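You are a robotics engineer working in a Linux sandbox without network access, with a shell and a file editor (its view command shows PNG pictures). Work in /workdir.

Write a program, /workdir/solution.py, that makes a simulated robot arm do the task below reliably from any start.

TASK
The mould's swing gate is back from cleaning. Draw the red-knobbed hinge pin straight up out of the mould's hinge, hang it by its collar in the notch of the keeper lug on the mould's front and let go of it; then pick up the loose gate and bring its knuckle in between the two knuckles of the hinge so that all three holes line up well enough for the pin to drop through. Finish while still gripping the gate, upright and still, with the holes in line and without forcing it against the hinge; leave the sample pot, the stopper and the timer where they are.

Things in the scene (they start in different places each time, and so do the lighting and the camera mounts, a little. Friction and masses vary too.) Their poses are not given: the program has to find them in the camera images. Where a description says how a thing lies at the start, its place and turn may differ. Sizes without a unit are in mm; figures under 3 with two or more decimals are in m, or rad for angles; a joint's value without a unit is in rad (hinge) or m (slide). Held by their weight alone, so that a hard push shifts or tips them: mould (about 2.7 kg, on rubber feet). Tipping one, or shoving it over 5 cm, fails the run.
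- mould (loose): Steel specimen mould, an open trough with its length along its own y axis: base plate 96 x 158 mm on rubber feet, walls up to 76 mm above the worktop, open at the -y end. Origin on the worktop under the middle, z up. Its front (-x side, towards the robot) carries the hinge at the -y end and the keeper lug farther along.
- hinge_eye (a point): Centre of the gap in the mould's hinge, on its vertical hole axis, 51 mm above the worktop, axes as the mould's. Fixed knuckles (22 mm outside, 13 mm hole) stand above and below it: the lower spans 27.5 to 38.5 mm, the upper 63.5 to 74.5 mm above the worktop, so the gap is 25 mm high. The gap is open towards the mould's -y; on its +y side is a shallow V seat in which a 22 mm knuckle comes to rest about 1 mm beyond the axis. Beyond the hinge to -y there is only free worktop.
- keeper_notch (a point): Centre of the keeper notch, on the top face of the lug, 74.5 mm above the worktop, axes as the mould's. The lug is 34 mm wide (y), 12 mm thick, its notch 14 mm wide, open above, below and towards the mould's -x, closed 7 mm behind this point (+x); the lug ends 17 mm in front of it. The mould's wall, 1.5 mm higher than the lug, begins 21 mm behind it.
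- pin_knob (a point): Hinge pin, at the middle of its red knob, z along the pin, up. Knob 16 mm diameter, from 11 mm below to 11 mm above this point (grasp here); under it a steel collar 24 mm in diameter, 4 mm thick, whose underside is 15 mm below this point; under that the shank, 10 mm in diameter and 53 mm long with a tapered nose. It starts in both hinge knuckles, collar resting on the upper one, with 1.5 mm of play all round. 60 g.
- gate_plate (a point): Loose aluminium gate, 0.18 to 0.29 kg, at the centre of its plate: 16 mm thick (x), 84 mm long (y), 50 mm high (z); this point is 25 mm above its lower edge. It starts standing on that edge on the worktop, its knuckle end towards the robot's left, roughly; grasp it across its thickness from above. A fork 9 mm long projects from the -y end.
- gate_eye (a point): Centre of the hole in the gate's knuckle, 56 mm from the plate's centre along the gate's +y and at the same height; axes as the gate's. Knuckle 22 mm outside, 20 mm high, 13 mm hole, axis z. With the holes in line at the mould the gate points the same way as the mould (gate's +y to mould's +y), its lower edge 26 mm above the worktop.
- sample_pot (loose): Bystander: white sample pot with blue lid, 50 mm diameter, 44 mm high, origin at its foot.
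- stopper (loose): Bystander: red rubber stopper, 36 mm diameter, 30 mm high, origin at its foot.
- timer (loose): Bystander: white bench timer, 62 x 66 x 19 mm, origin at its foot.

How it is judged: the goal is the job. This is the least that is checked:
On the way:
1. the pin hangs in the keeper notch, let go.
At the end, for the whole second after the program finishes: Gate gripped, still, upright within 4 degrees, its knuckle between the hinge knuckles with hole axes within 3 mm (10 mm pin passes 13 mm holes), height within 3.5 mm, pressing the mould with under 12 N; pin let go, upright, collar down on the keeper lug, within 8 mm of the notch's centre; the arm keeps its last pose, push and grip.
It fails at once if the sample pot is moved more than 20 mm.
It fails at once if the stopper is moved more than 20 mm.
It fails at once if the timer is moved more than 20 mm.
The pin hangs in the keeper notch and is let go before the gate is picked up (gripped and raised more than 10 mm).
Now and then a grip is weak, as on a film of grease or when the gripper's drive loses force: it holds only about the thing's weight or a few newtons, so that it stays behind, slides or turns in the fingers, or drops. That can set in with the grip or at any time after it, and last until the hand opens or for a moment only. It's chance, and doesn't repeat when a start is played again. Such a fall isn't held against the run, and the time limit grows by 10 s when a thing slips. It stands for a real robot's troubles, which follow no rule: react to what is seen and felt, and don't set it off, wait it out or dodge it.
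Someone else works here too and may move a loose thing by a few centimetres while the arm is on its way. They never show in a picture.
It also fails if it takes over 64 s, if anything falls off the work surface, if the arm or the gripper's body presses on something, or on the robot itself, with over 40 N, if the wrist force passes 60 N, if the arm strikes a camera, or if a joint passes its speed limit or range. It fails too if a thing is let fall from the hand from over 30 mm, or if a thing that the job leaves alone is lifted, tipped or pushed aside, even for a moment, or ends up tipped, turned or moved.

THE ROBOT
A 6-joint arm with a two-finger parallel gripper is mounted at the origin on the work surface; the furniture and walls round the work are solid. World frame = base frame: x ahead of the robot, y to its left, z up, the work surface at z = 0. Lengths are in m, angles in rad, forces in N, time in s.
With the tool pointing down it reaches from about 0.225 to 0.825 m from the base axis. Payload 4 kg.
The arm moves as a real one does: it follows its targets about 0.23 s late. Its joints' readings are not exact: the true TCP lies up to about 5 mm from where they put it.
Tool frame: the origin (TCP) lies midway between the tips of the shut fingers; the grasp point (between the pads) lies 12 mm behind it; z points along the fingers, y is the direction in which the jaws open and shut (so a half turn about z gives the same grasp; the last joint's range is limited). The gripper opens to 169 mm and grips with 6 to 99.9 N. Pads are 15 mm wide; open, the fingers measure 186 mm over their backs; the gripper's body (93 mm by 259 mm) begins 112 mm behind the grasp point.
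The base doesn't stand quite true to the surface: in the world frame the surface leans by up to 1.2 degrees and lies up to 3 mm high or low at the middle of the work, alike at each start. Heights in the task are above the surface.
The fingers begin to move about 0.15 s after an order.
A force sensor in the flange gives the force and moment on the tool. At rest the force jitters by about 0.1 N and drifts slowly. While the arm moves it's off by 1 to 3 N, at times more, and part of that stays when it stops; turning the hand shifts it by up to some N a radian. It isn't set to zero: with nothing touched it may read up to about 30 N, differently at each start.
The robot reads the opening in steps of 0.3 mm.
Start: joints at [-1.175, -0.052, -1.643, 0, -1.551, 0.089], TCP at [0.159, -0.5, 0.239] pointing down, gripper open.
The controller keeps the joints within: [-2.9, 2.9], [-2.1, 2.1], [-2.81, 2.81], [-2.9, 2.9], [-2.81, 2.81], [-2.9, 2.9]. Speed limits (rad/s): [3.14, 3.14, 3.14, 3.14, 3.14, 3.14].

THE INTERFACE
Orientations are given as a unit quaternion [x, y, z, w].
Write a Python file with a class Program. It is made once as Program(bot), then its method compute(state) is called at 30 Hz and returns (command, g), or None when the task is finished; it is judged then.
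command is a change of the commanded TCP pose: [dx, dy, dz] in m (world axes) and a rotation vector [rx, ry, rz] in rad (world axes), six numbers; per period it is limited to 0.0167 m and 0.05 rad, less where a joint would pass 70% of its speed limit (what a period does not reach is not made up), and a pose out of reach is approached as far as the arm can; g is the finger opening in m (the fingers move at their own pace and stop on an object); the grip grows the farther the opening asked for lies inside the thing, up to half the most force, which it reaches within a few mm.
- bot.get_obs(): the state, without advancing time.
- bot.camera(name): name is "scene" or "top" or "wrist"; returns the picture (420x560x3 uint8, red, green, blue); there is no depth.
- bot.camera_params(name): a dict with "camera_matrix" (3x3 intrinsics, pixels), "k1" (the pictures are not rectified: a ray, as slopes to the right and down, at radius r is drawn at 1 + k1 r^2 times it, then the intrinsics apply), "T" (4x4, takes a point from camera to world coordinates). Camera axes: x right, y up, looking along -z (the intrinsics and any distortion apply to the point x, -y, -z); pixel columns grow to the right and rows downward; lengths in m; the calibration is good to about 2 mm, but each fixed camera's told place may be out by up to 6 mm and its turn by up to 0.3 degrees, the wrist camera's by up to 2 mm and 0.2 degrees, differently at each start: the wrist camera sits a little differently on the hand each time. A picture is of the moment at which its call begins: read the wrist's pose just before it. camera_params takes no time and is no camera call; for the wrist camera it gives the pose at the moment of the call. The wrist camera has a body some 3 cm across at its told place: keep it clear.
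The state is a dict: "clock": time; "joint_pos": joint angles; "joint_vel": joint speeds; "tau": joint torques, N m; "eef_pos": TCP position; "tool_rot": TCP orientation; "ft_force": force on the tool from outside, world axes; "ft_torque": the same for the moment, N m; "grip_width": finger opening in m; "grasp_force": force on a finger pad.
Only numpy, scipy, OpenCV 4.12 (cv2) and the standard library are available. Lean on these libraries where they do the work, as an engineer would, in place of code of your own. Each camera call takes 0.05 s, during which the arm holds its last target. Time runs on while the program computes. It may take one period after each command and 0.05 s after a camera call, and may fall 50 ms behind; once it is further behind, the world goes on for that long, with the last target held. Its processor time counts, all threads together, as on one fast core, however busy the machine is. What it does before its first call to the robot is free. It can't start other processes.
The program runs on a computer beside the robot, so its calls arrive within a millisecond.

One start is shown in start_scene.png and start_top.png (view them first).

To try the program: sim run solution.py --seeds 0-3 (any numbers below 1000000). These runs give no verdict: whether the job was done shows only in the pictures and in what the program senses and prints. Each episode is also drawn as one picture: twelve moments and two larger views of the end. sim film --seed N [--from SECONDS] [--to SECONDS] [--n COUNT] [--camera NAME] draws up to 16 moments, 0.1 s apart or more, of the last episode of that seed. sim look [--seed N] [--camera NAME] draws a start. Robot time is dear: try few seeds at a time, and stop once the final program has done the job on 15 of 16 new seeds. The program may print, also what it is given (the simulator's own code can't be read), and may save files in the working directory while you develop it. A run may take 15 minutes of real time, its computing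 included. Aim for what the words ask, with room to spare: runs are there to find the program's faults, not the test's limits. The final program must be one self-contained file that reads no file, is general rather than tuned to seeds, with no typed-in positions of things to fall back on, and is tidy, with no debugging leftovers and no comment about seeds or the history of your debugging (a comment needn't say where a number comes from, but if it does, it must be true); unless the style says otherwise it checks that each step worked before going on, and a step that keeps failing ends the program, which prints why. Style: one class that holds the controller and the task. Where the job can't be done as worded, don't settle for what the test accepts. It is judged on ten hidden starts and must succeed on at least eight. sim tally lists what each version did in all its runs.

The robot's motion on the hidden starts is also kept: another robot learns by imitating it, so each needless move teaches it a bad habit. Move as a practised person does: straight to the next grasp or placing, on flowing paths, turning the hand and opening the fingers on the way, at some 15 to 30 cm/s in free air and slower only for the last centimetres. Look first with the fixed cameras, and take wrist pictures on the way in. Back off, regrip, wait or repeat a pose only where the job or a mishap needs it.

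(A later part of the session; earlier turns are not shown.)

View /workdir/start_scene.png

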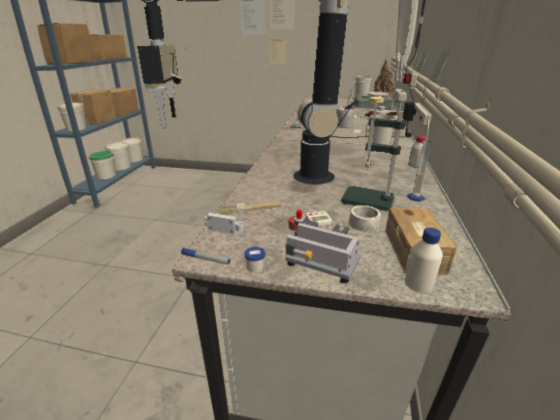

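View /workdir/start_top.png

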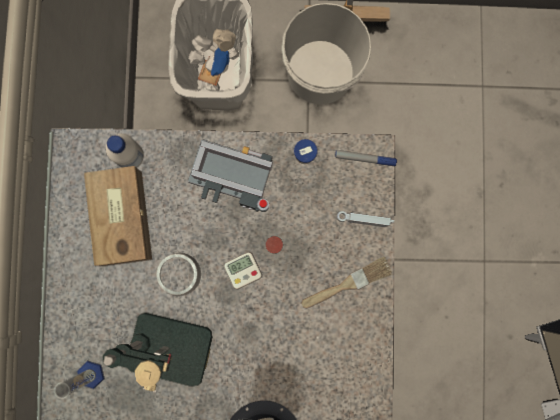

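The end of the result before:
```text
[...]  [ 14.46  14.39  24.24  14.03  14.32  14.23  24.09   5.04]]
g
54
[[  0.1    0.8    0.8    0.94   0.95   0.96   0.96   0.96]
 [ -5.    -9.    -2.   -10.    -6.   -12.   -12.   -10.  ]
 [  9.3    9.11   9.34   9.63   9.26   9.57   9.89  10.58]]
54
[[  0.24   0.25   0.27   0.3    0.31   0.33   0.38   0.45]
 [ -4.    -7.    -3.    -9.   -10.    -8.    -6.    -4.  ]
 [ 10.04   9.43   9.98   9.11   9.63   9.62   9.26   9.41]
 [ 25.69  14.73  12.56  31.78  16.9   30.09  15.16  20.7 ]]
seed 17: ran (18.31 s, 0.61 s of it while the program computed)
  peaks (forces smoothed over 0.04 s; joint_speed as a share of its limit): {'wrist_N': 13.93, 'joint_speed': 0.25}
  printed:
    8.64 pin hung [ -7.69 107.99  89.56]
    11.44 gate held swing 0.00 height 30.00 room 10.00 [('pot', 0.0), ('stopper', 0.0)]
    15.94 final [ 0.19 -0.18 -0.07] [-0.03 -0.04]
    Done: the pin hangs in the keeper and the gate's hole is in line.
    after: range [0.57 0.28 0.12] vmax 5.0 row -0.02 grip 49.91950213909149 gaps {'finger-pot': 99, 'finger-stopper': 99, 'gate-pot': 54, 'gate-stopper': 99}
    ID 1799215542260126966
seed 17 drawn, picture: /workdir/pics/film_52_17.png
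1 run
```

```bash
cd /workdir; cat solution.py; awk 'length>120' solution.py
```

```text
"""Move the mould's hinge pin to its keeper, then hold the gate in the hinge.

Things are found by fitting edge models to the pictures: first in the top camera, then in
the wrist camera while the arm is on its way. Frames are 4x4 matrices. The mould's frame has
its origin on the worktop under the hinge axis, the gate's on its lower edge under the eye,
the pin's in the middle of the knob. Hand poses are [x, y, z, tilt x, tilt y, heading].
"""
from collections import deque
from itertools import cycle

import cv2
import numpy as np
from numpy.linalg import inv, norm
from scipy.spatial.transform import Rotation

cv2.setNumThreads(1)

MM, DEG, PERIOD = 1e-3, np.pi / 180, 1 / 30
UP = np.array([0.0, 0.0, 1.0])

# The parts.
KNOB_SEATED = 89.5 * MM                     # knob height with the collar on knuckle or lug
PIN_CLEAR = 64 * MM                         # lift that takes the nose well over the mould
HINGE = np.zeros(2)
NOTCH = np.array([-8.0, 107.3]) * MM        # just in front of the notch's centre
GATE_HUNG = 26 * MM                         # the gate's lower edge with the holes in line
STAND_OFF = 30 * MM                         # eye to hinge axis, with the knuckles clear of each other
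GATE_LENGTH = 107 * MM                      # from the eye to the end of the fork
GRIPPED_WIDTH = 16 * MM                     # both the knob and the gate's plate
BYSTANDERS = {"pot": ("blue", 25 * MM, 44 * MM), "stopper": ("red", 18 * MM, 30 * MM)}
WORK_MIDDLE, WORK_RADIUS = 0.525, 0.3       # the arm's reach straight ahead, which is searched

# How far an estimate is trusted, in mm and degrees along and about the thing's own axes.
MOULD_DOUBT = (4, 4, 3, 0.7, 0.7, 2)
GATE_DOUBT = (4, 4, 3, 0.05, 0.05, 2)
LEAST_DOUBT = (4, 4, 0.35, 0.05, 0.05, 2)
GLIMPSED, SEEN, SURE = 0.5, 0.6, 0.72       # shares of a model's edges that match

# The motion.
FAST, CARRY, SLOW, CREEP = 0.28, 0.22, 0.11, 0.045
ACCELERATION = 0.9
LEVER = np.array([1, 1, 1, 0.2, 0.2, 0.2])  # weighs turns against travel
LAGS = np.array([0.029, 0.029, 0.029, 0.029, 0.128])
OPEN, SHUT = 32 * MM, 6 * MM
TOUCH = 6.0
TRIES = 5


def frame(x=0.0, y=0.0, z=0.0, turn=(0, 0, 0)):
    result = np.eye(4)
    result[:3, :3] = Rotation.from_rotvec(turn).as_matrix()
    result[:3, 3] = x, y, z
    return result


def apply(transform, points):
    return np.asarray(points) @ transform[:3, :3].T + transform[:3, 3]


def heading(transform):
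    return np.arctan2(transform[1, 0], transform[0, 0])


def wrap(angle):
    return (angle + np.pi) % (2 * np.pi) - np.pi


DOWN = frame(turn=(np.pi, 0, 0))
ALONG_Y = frame(turn=(0, 0, np.pi / 2)) @ DOWN   # hand down, its camera on a thing's +y side


def pose_to_frame(pose):
    return frame(*pose[:3], turn=(*pose[3:5], 0)) @ frame(turn=(0, 0, pose[5])) @ DOWN


def frame_to_pose(hand):
    """The heading is unwrapped about the arm's own bearing, as the last joint needs it."""
    axis = np.cross(UP, -hand[:3, 2])
    tilt = axis * np.arctan2(norm(axis), -hand[2, 2]) / max(norm(axis), 1e-12)
    bearing = np.arctan2(hand[1, 3], hand[0, 3])
    turn = bearing + wrap(heading(frame(turn=-tilt) @ hand) - bearing)
    return np.r_[hand[:3, 3], tilt[:2], turn]


def line(start, end, step=6.0, depth=0.0):
    """Edge pieces [middle, half length vector, depth] from mm; the left side is the brighter.

    An edge with a depth is an outline, which is that much lower when its flank shows."""
    start, end = np.array(start, float), np.array(end, float)
    count = max(1, round(norm(end - start) / step))
    middles = start + np.outer((np.arange(count) + 0.5) / count, end - start)
    return np.c_[middles, np.tile((end - start) / count / 2, (count, 1)), np.full(count, depth)] * MM


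def arc(radius, z, start, end, depth=0.0):
    """Edge pieces round the z axis, between two angles in degrees."""
    count = max(1, round(abs(end - start) * DEG * radius / 2.5))
    step = (end - start) * DEG / count
    angles = start * DEG + (np.arange(count) + 0.5) * step
    cos, sin, one = np.cos(angles), np.sin(angles), np.ones(count)
    half = radius * step / 3
    return np.c_[radius * cos, radius * sin, z * one, -half * sin, half * cos, 0 * one, depth * one] * MM


MOULD_EDGES = np.vstack([
    # wall tops where they border on something dark, and their ends
    line((14.3, 156, 76), (14.3, 10, 76)), line((76.3, 144, 76), (76.3, 10, 76)),
    line((15.5, 8.2, 76), (24.5, 8.2, 76), 3), line((77.5, 8.2, 76), (86.5, 8.2, 76), 3),
    line((86, 157.7, 76), (16, 157.7, 76), 9), line((28, 146.1, 76), (74, 146.1, 76), 9),
    # foot and end of the back wall's inner face
    line((75.6, 10, 31.7), (75.6, 140, 31.7), 8), line((75.8, 8.6, 72), (75.8, 8.6, 35), 18),
    # keeper lug
    line((1, 90.4, 74), (-22, 90.4, 74), depth=11), line((-22, 100.3, 74), (-2, 100.3, 74), depth=11),
    line((-2, 114.6, 74), (-22, 114.6, 74), depth=11), line((-22, 124.3, 74), (1, 124.3, 74), depth=11),
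    line((-24, 91, 74), (-24, 99, 74), 4, 11), line((-24, 115, 74), (-24, 123, 74), 4, 11),
    line((0, 101, 74), (0, 113, 74), 4, 11),
    # hinge block and upper knuckle
    line((-10, 47.7, 74), (3, 47.7, 74), 2.5, 46), arc(10.9, 74.5, 330, 210, depth=11),
])
SHOULDER_EDGES = line((7, -14.3, 50), (-7, -14.3, 50), 2.5)
GATE_EDGES = np.vstack([
    line((7.7, -96, 50), (7.7, -16, 50)), line((-7.7, -16, 50), (-7.7, -96, 50)),
    line((-7, -97.6, 50), (-3, -97.6, 50), 2), line((3, -97.6, 50), (7, -97.6, 50), 2),
    SHOULDER_EDGES, arc(10.3, 35.2, -45, 225), arc(6.7, 35.2, 360, 0),
])
KNOB_EDGES = np.vstack([arc(7.5, 11, 0, 360), arc(7.0, -8.5, 40, 140)])


def pad_edges(width):
    """The outline of both dark finger pads in the tool frame."""
    y = width / MM / 2
    right = [((4.8, y + 4.75, -7), (4.8, y + 4.75, -45)), ((-6.9, y, -45), (-6.9, y, -7)),
             ((-5, y, -2.9), (5, y, -2.9))]
    left = [(np.multiply(b, (1, -1, 1)), np.multiply(a, (1, -1, 1))) for a, b in right]
    return np.vstack([line(np.add(a, (0, 0.5, 0)), np.add(b, (0, 0.5, 0)), 3) for a, b in right + left])


class Program:
    def __init__(self, bot):
        self.bot = bot
        self.state = bot.get_obs()
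        self.goal = frame_to_pose(self.hand())      # where the hand should be by now
        self.velocity = np.zeros(6)
        self.sent = self.goal.copy()                # the goal plus the correction, as commanded
        self.correction = np.zeros(6)
        self.lagged = np.tile(self.goal, (len(LAGS), 1))
        self.lag_clock = self.state["clock"]
        self.opening = self.state["grip_width"]
        self.forces = deque(maxlen=3)
        self.last_look = -np.inf

        self.camera_shift = np.zeros(3)
        self.mould = self.gate = None
        self.pin_spot = HINGE                       # where the pin hides the mould from above
        self.doubt = {"mould": MOULD_DOUBT, "gate": GATE_DOUBT}
        self.seen = {"mould": -np.inf, "gate": -np.inf}
        self.bystanders = {}
        self.held = None                            # the gripped thing in the tool frame
        self.gripped_row = np.nan
        self.slipped = False
        self.swing = 0.0                            # the gate's turn about the hinge axis
        self.hung = GATE_HUNG
        self.other_heights = cycle(GATE_HUNG + np.array([-2, 2, 0]) * MM)
        self.task = self.do_job()

    def compute(self, state):
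        self.state = state
        self.forces.append(state["ft_force"])
        try:
            next(self.task)
        except StopIteration:
            return None
        except RuntimeError as reason:
            print(f"Giving up: {reason}")
            return None
        return self.command(), self.opening

    # ------------------------------------------------------------------ the task

    def do_job(self):
        self.survey()
        yield from self.retry(self.hang_pin, "the pin could not be hung in the keeper")
        view = self.view("top")
        self.track_gate(view)
        self.track_bystanders(view)
        yield from self.retry(self.mount_gate, "the gate could not be brought into the hinge")
        print("Done: the pin hangs in the keeper and the gate's hole is in line.")

    def retry(self, step, failure):
        """Steps return None when they have worked, or else what went wrong."""
        for _ in range(TRIES):
            trouble = yield from step()
            if trouble is None:
                return
            print(f"{self.state['clock']:.1f} s: {trouble}")
        raise RuntimeError(failure)

    def hang_pin(self):
        trouble = yield from self.draw_pin()
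        if trouble is None:
            yield from self.lower_pin()
        yield from self.release(30 * MM)
        for _ in range(TRIES):
            view = self.view("wrist")
            self.track_mould(view)
            if self.seated_pin(view, NOTCH) is not None:
                self.pin_spot = NOTCH
                return None
            if self.seated_pin(view, HINGE) is not None:
                self.pin_spot = HINGE
                return trouble or "the pin fell back into the hinge"
            yield from self.wait(0.2)
        raise RuntimeError("the pin has fallen and is in neither the hinge nor the keeper")

    def draw_pin(self):
        """Grip the knob and lift the pin out; if it slips or sticks, let it back down."""
        def grasp():
            return self.mould @ frame(*HINGE, KNOB_SEATED - 6.5 * MM) @ ALONG_Y

        if not (yield from self.approach(grasp, 30 * MM, "mould", self.watch_mould)):
            return "the mould was not seen, or the way down to the pin was blocked"
        if not (yield from self.grip()):
            return "no firm grip on the knob"
        view = self.view("wrist")
        self.track_mould(view)
        pin = self.seated_pin(view, HINGE)
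        if pin is None:
            return "the knob is not between the fingers"
        self.held = inv(view["hand"]) @ pin
        touched = self.guard(TOUCH)
        if (yield from self.move(self.pin_at(HINGE, PIN_CLEAR), SLOW, 7 * MM, 16 * MM, self.watch_pin,
                                 lambda: touched() or not self.grip_secure())):
            return None
        yield from self.put_down(self.pin_at(HINGE, 0))
        return "the pin slipped or stuck in the hinge"

    def lower_pin(self):
        """Carry the pin over the notch and lower it until it is seated, or no longer held."""
        self.pin_spot = NOTCH
        for _ in range(TRIES):
            touched = self.guard(TOUCH + 2)
            if (yield from self.move(self.pin_at(NOTCH, PIN_CLEAR), CARRY, 2 * MM, 6 * MM, self.watch_pin,
                                     lambda: touched() or not self.gripping())):
                touched = self.guard(TOUCH)
                yield from self.move(self.pin_at(NOTCH, 0.6 * MM), SLOW, 0.5 * MM, 1.5 * MM, self.watch_pin,
                                     lambda: touched() or not self.gripping())
            if not self.gripping() or self.pin_height() < 8 * MM:
                return
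        raise RuntimeError("the pin does not go into the notch")

    def pin_at(self, spot, lift):
        """The hand's frame, kept up to date, that has the held pin `lift` above a seat."""
        return lambda: self.mould @ frame(*spot, KNOB_SEATED + lift) @ ALONG_Y @ frame(*-self.held[:3, 3])

    def pin_height(self):
        return (inv(self.mould) @ self.hand() @ self.held)[2, 3] - KNOB_SEATED

    def mount_gate(self):
        trouble = yield from self.pick_gate()
        if trouble is None:
            trouble = yield from self.insert_gate()
            if trouble is None:
                return None
            yield from self.set_gate_down()
        yield from self.release(40 * MM)
        return trouble

    def pick_gate(self):
        """Grip the plate from above, over the gate's centre of mass."""
        def grasp():
            return self.gate @ frame(0, -52 * MM, 23.5 * MM) @ ALONG_Y

        if not (yield from self.approach(grasp, 40 * MM, "gate", self.watch_gate)):
            return "no upright gate was seen, or the way down to it was blocked"
        if not (yield from self.grip()):
            return "no firm grip on the gate"
        view = self.view("wrist")
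        gate, quality, _ = self.fit(view, "grey", GATE_EDGES, self.gate, (2, 2, 0.05, 0.05, 0.05, 2))
        if quality < SEEN:
            return "the gate is not between the fingers"
        self.gate, self.held = gate, inv(view["hand"]) @ gate
        self.gripped_row = self.shoulder_row(view)
        return None

    def insert_gate(self):
        """Carry the gate to just before the hinge, then slide its knuckle into the gap."""
        self.swing = self.choose_swing()
        height = self.carry_height()
        if not (yield from self.carry_gate(lambda: self.gate @ frame(z=height), SLOW, 8 * MM)):
            return "the gate slipped or caught on being lifted"
        if not (yield from self.carry_gate(lambda: self.at_hinge(STAND_OFF, height), CARRY, 4 * MM, 10 * MM)):
            return "the gate slipped or caught on the way"
        if self.room(self.swing) < 5 * MM:
            self.swing = self.choose_swing()
            if not (yield from self.carry_gate(lambda: self.at_hinge(STAND_OFF, height), CARRY, 4 * MM, 6 * MM)):
                return "the gate slipped or caught on being swung"
        for _ in range(TRIES):
            if not (yield from self.carry_gate(lambda: self.at_hinge(STAND_OFF, self.hung), SLOW, 1.5 * MM, 2.5 * MM)):
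                return "the gate slipped or caught in front of the hinge"
            if (yield from self.slide_in()):
                return None
            yield from self.stand_off()
            self.watch_held_gate()
            if not self.grip_secure():
                return "the gate slipped at the hinge"
        return "the knuckle does not go into the hinge"

    def slide_in(self):
        """Creep onto the hinge axis until the holes are seen in line. After a bump, the next
        try is made at another height."""
        touched = self.guard(TOUCH)
        for _ in range(TRIES):
            if (yield from self.move(lambda: self.at_hinge(0, self.hung) @ inv(self.held), CREEP, 0.2 * MM, 1 * MM,
                                     self.watch_held_gate, lambda: touched() or not self.grip_secure())):
                yield from self.wait(0.25)
                self.watch_held_gate()
            if touched():
                self.hung = next(self.other_heights)
                return False
            if not self.grip_secure():
                return False
            if self.holes_in_line():
                return True
        return False

    def stand_off(self):
        """Take the gate, level, to the free place before the hinge."""
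        free = self.at_hinge(STAND_OFF, (inv(self.mould) @ self.hand() @ self.held)[2, 3]) @ inv(self.held)
        touched = self.guard(4 * TOUCH)
        yield from self.move(lambda: free, SLOW, 2 * MM, 3 * MM, abort=lambda: touched() or not self.gripping())

    def at_hinge(self, back, height):
< truncated lines 333-479 >
...     """Come to rest for `duration`, or until `done()`."""
        deadline = self.state["clock"] + duration
        rest = self.goal + self.velocity * 0.1
        while self.state["clock"] < deadline and not done():
            self.steer(rest, SLOW)
            yield

    def gripping(self):
        return abs(self.state["grip_width"] - GRIPPED_WIDTH) < 3 * MM

    def grip_secure(self):
        return self.gripping() and self.state["grasp_force"] > 15 and not self.slipped

    def grip(self):
        self.opening = SHUT
        yield from self.wait(0.7, lambda: self.state["grasp_force"] > 30)
        return self.grip_secure()

    def release(self, rise):
        """Open the fingers and start to draw them up and away."""
        self.opening, self.held, self.slipped = OPEN, None, False
        yield from self.wait(0.7, lambda: self.state["grip_width"] > GRIPPED_WIDTH + 4 * MM)
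        above = frame(z=rise) @ pose_to_frame(self.goal)
        yield from self.move(lambda: above, CARRY, 10 * MM)

    # ------------------------------------------------------------------ keeping track of things

    def survey(self):
        """Find everything in the top camera, and the wrist camera's true place from the pads."""
        view = self.view("top")
        turns = np.arange(-60, 61, 4) * DEG
        found = []
        for name, edges in (("mould", MOULD_EDGES), ("gate", GATE_EDGES)):
            guess = self.search(view, edges, frame(x=WORK_MIDDLE), WORK_RADIUS, turns)
            place, quality, _ = self.fit(view, "grey", edges, guess, (5, 5, 0.1, 0.01, 0.01, 5), (3, 2, 2))
            if quality < GLIMPSED:
                raise RuntimeError(f"the {name} is not to be seen in the top camera")
            found.append(place)
        self.mould, self.gate = found
        self.track_bystanders(view)

        view = self.view("wrist")
        view["shields"] = []
        pads, quality, _ = self.fit(view, "grey", pad_edges(self.state["grip_width"]), view["hand"],
                                    (2, 2, 2, 0.15, 0.15, 0.15))
        if quality >= SURE:
            self.camera_shift = -(inv(view["hand"]) @ pads)[:3, 3]

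    def watch_mould(self):
        if self.shows(self.view("wrist", picture=False), MOULD_EDGES, self.mould):
            view = self.view("wrist")
            self.track_mould(view)
            self.track_bystanders(view)

    def watch_gate(self):
        if self.shows(self.view("wrist", picture=False), GATE_EDGES, self.gate):
            view = self.view("wrist")
            self.track_gate(view)
            self.track_mould(view)
            self.track_bystanders(view)

    def watch_pin(self):
        """Follow the mould, and the pin if it slides down between the fingers."""
        view = self.view("wrist")
        self.track_mould(view)
        pin, quality, _ = self.fit(view, "red", KNOB_EDGES, view["hand"] @ self.held, (0.1, 0.2, 4, 0.1, 0.1, 0.01))
        slide = (inv(view["hand"]) @ pin)[2, 3] - self.held[2, 3]
        if quality >= SEEN and slide > 1.5 * MM:
            self.held, self.slipped = frame(z=slide) @ self.held, True

    def seated_pin(self, view, spot):
        """The pin's frame if it is seen seated at this spot of the mould, or else None."""
        pin, quality, _ = self.fit(view, "red", KNOB_EDGES, self.mould @ frame(*spot, KNOB_SEATED),
                                   (3, 3, 0.3, 0.3, 0.3, 0.01))
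        return pin if quality >= SEEN else None

    def watch_held_gate(self):
        """Follow the mould and the bystanders, and note if the gate has shifted in the fingers."""
        view = self.view("wrist")
        self.track_mould(view)
        self.track_bystanders(view)
        shift = self.shoulder_row(view) - self.gripped_row
        self.slipped = not abs(shift) < 1.0

    def shoulder_row(self, view):
        """The picture row of the held plate's top front edge, which any slide or turn shifts."""
        _, found, _, weights = self.find_edges(view, "grey", SHOULDER_EDGES, view["hand"] @ self.held, 4)
        return np.median(found[:, 1]) if np.sum(weights > 0.2) >= 4 else np.nan

    def track_mould(self, view):
        unhidden = norm(MOULD_EDGES[:, :2] - self.pin_spot, axis=1) > 15 * MM
        self.mould = self.track(view, "mould", MOULD_EDGES[unhidden], self.mould)

    def track_gate(self, view):
        self.gate = self.track(view, "gate", GATE_EDGES, self.upright(self.gate))

    def track(self, view, name, edges, place):
        """Refit a thing where it was; failing that, look round about in case it was moved."""
        if not self.shows(view, edges, place):
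            return place
        fitted, quality, doubt = self.fit(view, "grey", edges, place, self.doubt[name])
        if quality < SURE:
            guess = self.search(view, edges, place, 70 * MM, np.arange(-28, 29, 4) * DEG)
            other = self.fit(view, "grey", edges, guess, self.doubt[name])
            if other[1] > quality and self.shows(view, edges, other[0]):
                fitted, quality, doubt = other
        if quality < SEEN:
            return place
        self.seen[name], self.doubt[name] = self.state["clock"], np.maximum(doubt, LEAST_DOUBT)
        return fitted

    def track_bystanders(self, view):
        """Find the pot's lid and the stopper's top as whole discs of their colour and size."""
        for name, (colour, radius, height) in BYSTANDERS.items():
            mask = (self.channel(view, colour) > 28).astype(np.uint8)
            for contour in cv2.findContours(mask, cv2.RETR_EXTERNAL, cv2.CHAIN_APPROX_NONE)[0]:
                if len(contour) < 30:
                    continue
                rim = self.onto_plane(view, contour[:, 0], height + self.mould[2, 3])
                outline = (rim[:, :2] / MM).astype(np.float32)
                centre, size = cv2.minEnclosingCircle(outline)
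                if abs(size * MM / radius - 1) < 0.15 and cv2.contourArea(outline) > 0.8 * np.pi * size ** 2:
                    centre = np.r_[np.multiply(centre, MM), rim[0, 2]]
                    if view["name"] == "wrist":
                        self.bystanders[name] = centre, 0.0
                    elif name not in self.bystanders or norm(centre - self.bystanders[name][0]) > 18 * MM:
                        self.bystanders[name] = centre, 10 * MM

    # ------------------------------------------------------------------ pictures

    def view(self, name, picture=True):
        """A camera's picture with its calibration and the parts of it that the hand hides."""
        self.state = self.bot.get_obs()
        view = dict(self.bot.camera_params(name), name=name, hand=self.hand(), shields=[], last_row=415)
        if name == "wrist":
            view["T"] = frame(*view["hand"][:3, :3] @ self.camera_shift) @ view["T"]
            view["last_row"] = int(self.project(view, apply(view["hand"], (18 * MM, 0, -120 * MM)))[1])
            inner = self.state["grip_width"] / 2 - 0.5 * MM
            finger = np.array([(x, inner + y, z) for x in (-9 * MM, 9 * MM) for y, z in (
                (0, 0), (10 * MM, 0), (0, -60 * MM), (20 * MM, -60 * MM))])
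            carrier = np.array([(x, inner + y, -80 * MM) for x in (-30 * MM, 12 * MM) for y in (2 * MM, 80 * MM)])
            for side in (1, -1):
                for part in (finger, carrier):
                    self.shield(view, apply(view["hand"], part * (1, side, 1)))
        if picture:
            view["rgb"] = self.bot.camera(name)
        return view

    def shield(self, view, corners):
        view["shields"].append(cv2.convexHull(self.project(view, corners).astype(np.float32)))

    def visible(self, view, points):
        pixels = self.project(view, points)
        shown = np.all((pixels > 4) & (pixels < (555, view["last_row"])), axis=1)
        for shield in view["shields"]:
            shown[shown] = [cv2.pointPolygonTest(shield, tuple(pixel), False) < 0 for pixel in pixels[shown]]
        return shown

    def shows(self, view, edges, place):
        """Whether the view takes in enough edges, running both ways, to fix a thing's place."""
        shown = edges[self.visible(view, apply(place, edges[:, :3]))]
        across = np.sum(abs(shown[:, 3]) > abs(shown[:, 4]))
        return across >= 6 and len(shown) - across >= 14

    @staticmethod
    def channel(view, colour):
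        if colour not in view:
            red, green, blue = cv2.split(view["rgb"].astype(np.float32))
            plane = {"grey": lambda: (red + green + blue) / 3, "red": lambda: red - np.maximum(green, blue),
                     "blue": lambda: blue - np.maximum(red, green)}[colour]()
            view[colour] = cv2.GaussianBlur(plane, (0, 0), 0.6)
        return view[colour]

    @staticmethod
    def project(view, points):
        local = (points - view["T"][:3, 3]) @ view["T"][:3, :3]
        slopes = local[..., :2] * (1, -1) / np.maximum(-local[..., 2:], 1e-3)
        slopes = slopes * (1 + view["k1"] * np.minimum((slopes ** 2).sum(-1, keepdims=True), 2))
        return slopes * np.diag(view["camera_matrix"])[:2] + view["camera_matrix"][:2, 2]

    @staticmethod
    def onto_plane(view, pixels, z):
        slopes = cv2.undistortPoints(np.asarray(pixels, float).reshape(-1, 1, 2), view["camera_matrix"],
                                     np.array([view["k1"], 0, 0, 0]))[:, 0]
        rays = np.c_[slopes * (1, -1), -np.ones(len(slopes))] @ view["T"][:3, :3].T
        return view["T"][:3, 3] + rays * (z - view["T"][2, 3]) / rays[:, 2:]

    def search(self, view, edges, near, radius, turns):
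        """The place within `radius` of `near`, at one of `turns`, that best explains the edges."""
        cell = 2 * MM
        middle = np.median(edges[:, :3], axis=0)
        half = int(norm(edges[:, :2] - middle[:2], axis=1).max() / cell) + 4
        reach = int(radius / cell)
        steps = np.arange(-reach - half, reach + half + 1) * cell
        x, y = np.meshgrid(steps, steps)
        pixels = self.project(view, apply(near, np.dstack([x, y, 0 * x]) + middle)).astype(np.float32)
        grey = self.channel(view, "grey")[:view["last_row"]]
        if view["name"] == "wrist":
            grey = cv2.blur(grey, (3, 3))
        plan = cv2.remap(grey, pixels, None, cv2.INTER_LINEAR, borderMode=cv2.BORDER_REPLICATE)
        slope = np.dstack([cv2.Sobel(plan, -1, 1, 0), cv2.Sobel(plan, -1, 0, 1)])
        slope /= norm(slope, axis=2, keepdims=True) + 80
        camera = apply(inv(near), view["T"][:3, 3]) - middle
        best = -np.inf, None
        for turn in turns:
            turned = frame(turn=(0, 0, turn))
            points, along = apply(turned, edges[:, :3] - middle), apply(turned, edges[:, 3:6])
            points += (camera - points) * (points[:, 2:] / (points[:, 2:] - camera[2]))
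            template = np.zeros((2 * half + 1, 2 * half + 1, 2), np.float32)
            for share in (-0.67, 0, 0.67):
                column, row = np.clip(np.round((points + share * along)[:, :2] / cell).astype(int).T + half, 0, 2 * half)
                np.add.at(template, (row, column), np.cross(UP, along)[:, :2] / norm(along, axis=1)[:, None])
            _, score, _, spot = cv2.minMaxLoc(cv2.matchTemplate(slope, template, cv2.TM_CCORR))
            if score > best[0]:
                shift = (np.array(spot) - reach) * cell
                best = score, near @ frame(*middle + np.r_[shift, 0]) @ turned @ frame(*-middle)
        return best[1]

    def find_edges(self, view, colour, edges, place, reach):
        """For each edge piece: its point, where the picture shows it, its normal and its weight."""
        points = edges[:, :3].copy()
        camera = apply(inv(place), view["T"][:3, 3])
        points[:, 2] -= edges[:, 6] * (np.sum((camera - points) * np.cross(UP, edges[:, 3:6]), axis=1) > 0)
        pixels = self.project(view, apply(place, points))
        along = self.project(view, apply(place, points + edges[:, 3:6])) - pixels
        normals = along[:, ::-1] * (1, -1) / norm(along, axis=1)[:, None]
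        offsets = np.arange(-reach - 1, reach + 1.1, 0.5)
        grid = (pixels[:, None, None] + normals[:, None, None] * offsets[:, None, None]
                + along[:, None, None] * np.linspace(-0.8, 0.8, 5)[:, None])
        samples = cv2.remap(self.channel(view, colour), grid.reshape(len(edges), -1, 2).astype(np.float32),
                            None, cv2.INTER_LINEAR).reshape(len(edges), -1, 5).mean(axis=2)
        rises, offsets = samples[:, 2:] - samples[:, :-2], offsets[1:-1]
        peak = np.argmax((rises * np.exp(-0.5 * (offsets / reach) ** 2))[:, 1:-1], axis=1) + 1
        before, top, after = (rises[np.arange(len(edges)), peak + k] for k in (-1, 0, 1))
        fine = np.clip(0.5 * (before - after) / np.minimum(before - 2 * top + after, -1e-6), -1, 1)
        found = pixels + normals * (offsets[peak] + 0.5 * fine)[:, None]
        shown = self.visible(view, apply(place, points))
        return points[shown], found[shown], normals[shown], np.clip(top[shown] / 25, 0, 1) ** 2

    def fit(self, view, colour, edges, guess, doubt, reaches=(8, 4, 2, 2)):
        """Robustly fit a thing's edges, starting from `guess`, which is trusted to within `doubt`
        (mm and degrees, in the thing's axes). Returns the frame, the share of edges that
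        match, and the remaining doubt."""
        units = np.repeat([MM, DEG], 3)
        prior = np.diag((doubt * units) ** -2.0)
        change, place = np.zeros(6), guess
        for reach in reaches:
            points, found, normals, weights = self.find_edges(view, colour, edges, place, reach)
            if len(points) < 8:
                return guess, 0.0, doubt
            pixels = self.project(view, apply(place, points))
            errors = np.sum((pixels - found) * normals, axis=1)
            motions = np.stack([np.broadcast_to(axis, points.shape) for axis in np.eye(3)]
                               + [np.cross(axis, points) for axis in np.eye(3)])
            nudged = self.project(view, apply(place, points + 1e-5 * motions))
            jacobian = np.sum((nudged - pixels) * normals, axis=2).T / 1e-5
            step = np.zeros(6)
            for scale in reach * np.array([1.0, 0.6, 0.4, 0.3]):
                trust = weights / (1 + ((errors + jacobian @ step) / scale) ** 2) ** 2 / 0.5 ** 2
                information = jacobian.T @ (jacobian * trust[:, None]) + prior
                step = -np.linalg.solve(information, jacobian.T @ (trust * errors) + prior @ change)
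            change += step
            place = guess @ frame(*change[:3], turn=change[3:])
        matches = (abs(errors + jacobian @ step) < 1.1) & (weights > 0.025)
        lengthwise = abs(jacobian[:, 0]) > abs(jacobian[:, 1])
        quality = min(matches[group].mean() for group in (lengthwise, ~lengthwise) if group.sum() >= 4)
        return place, quality, np.sqrt(np.diag(inv(information))) / units
                column, row = np.clip(np.round((points + share * along)[:, :2] / cell).astype(int).T + half, 0, 2 * half)
```

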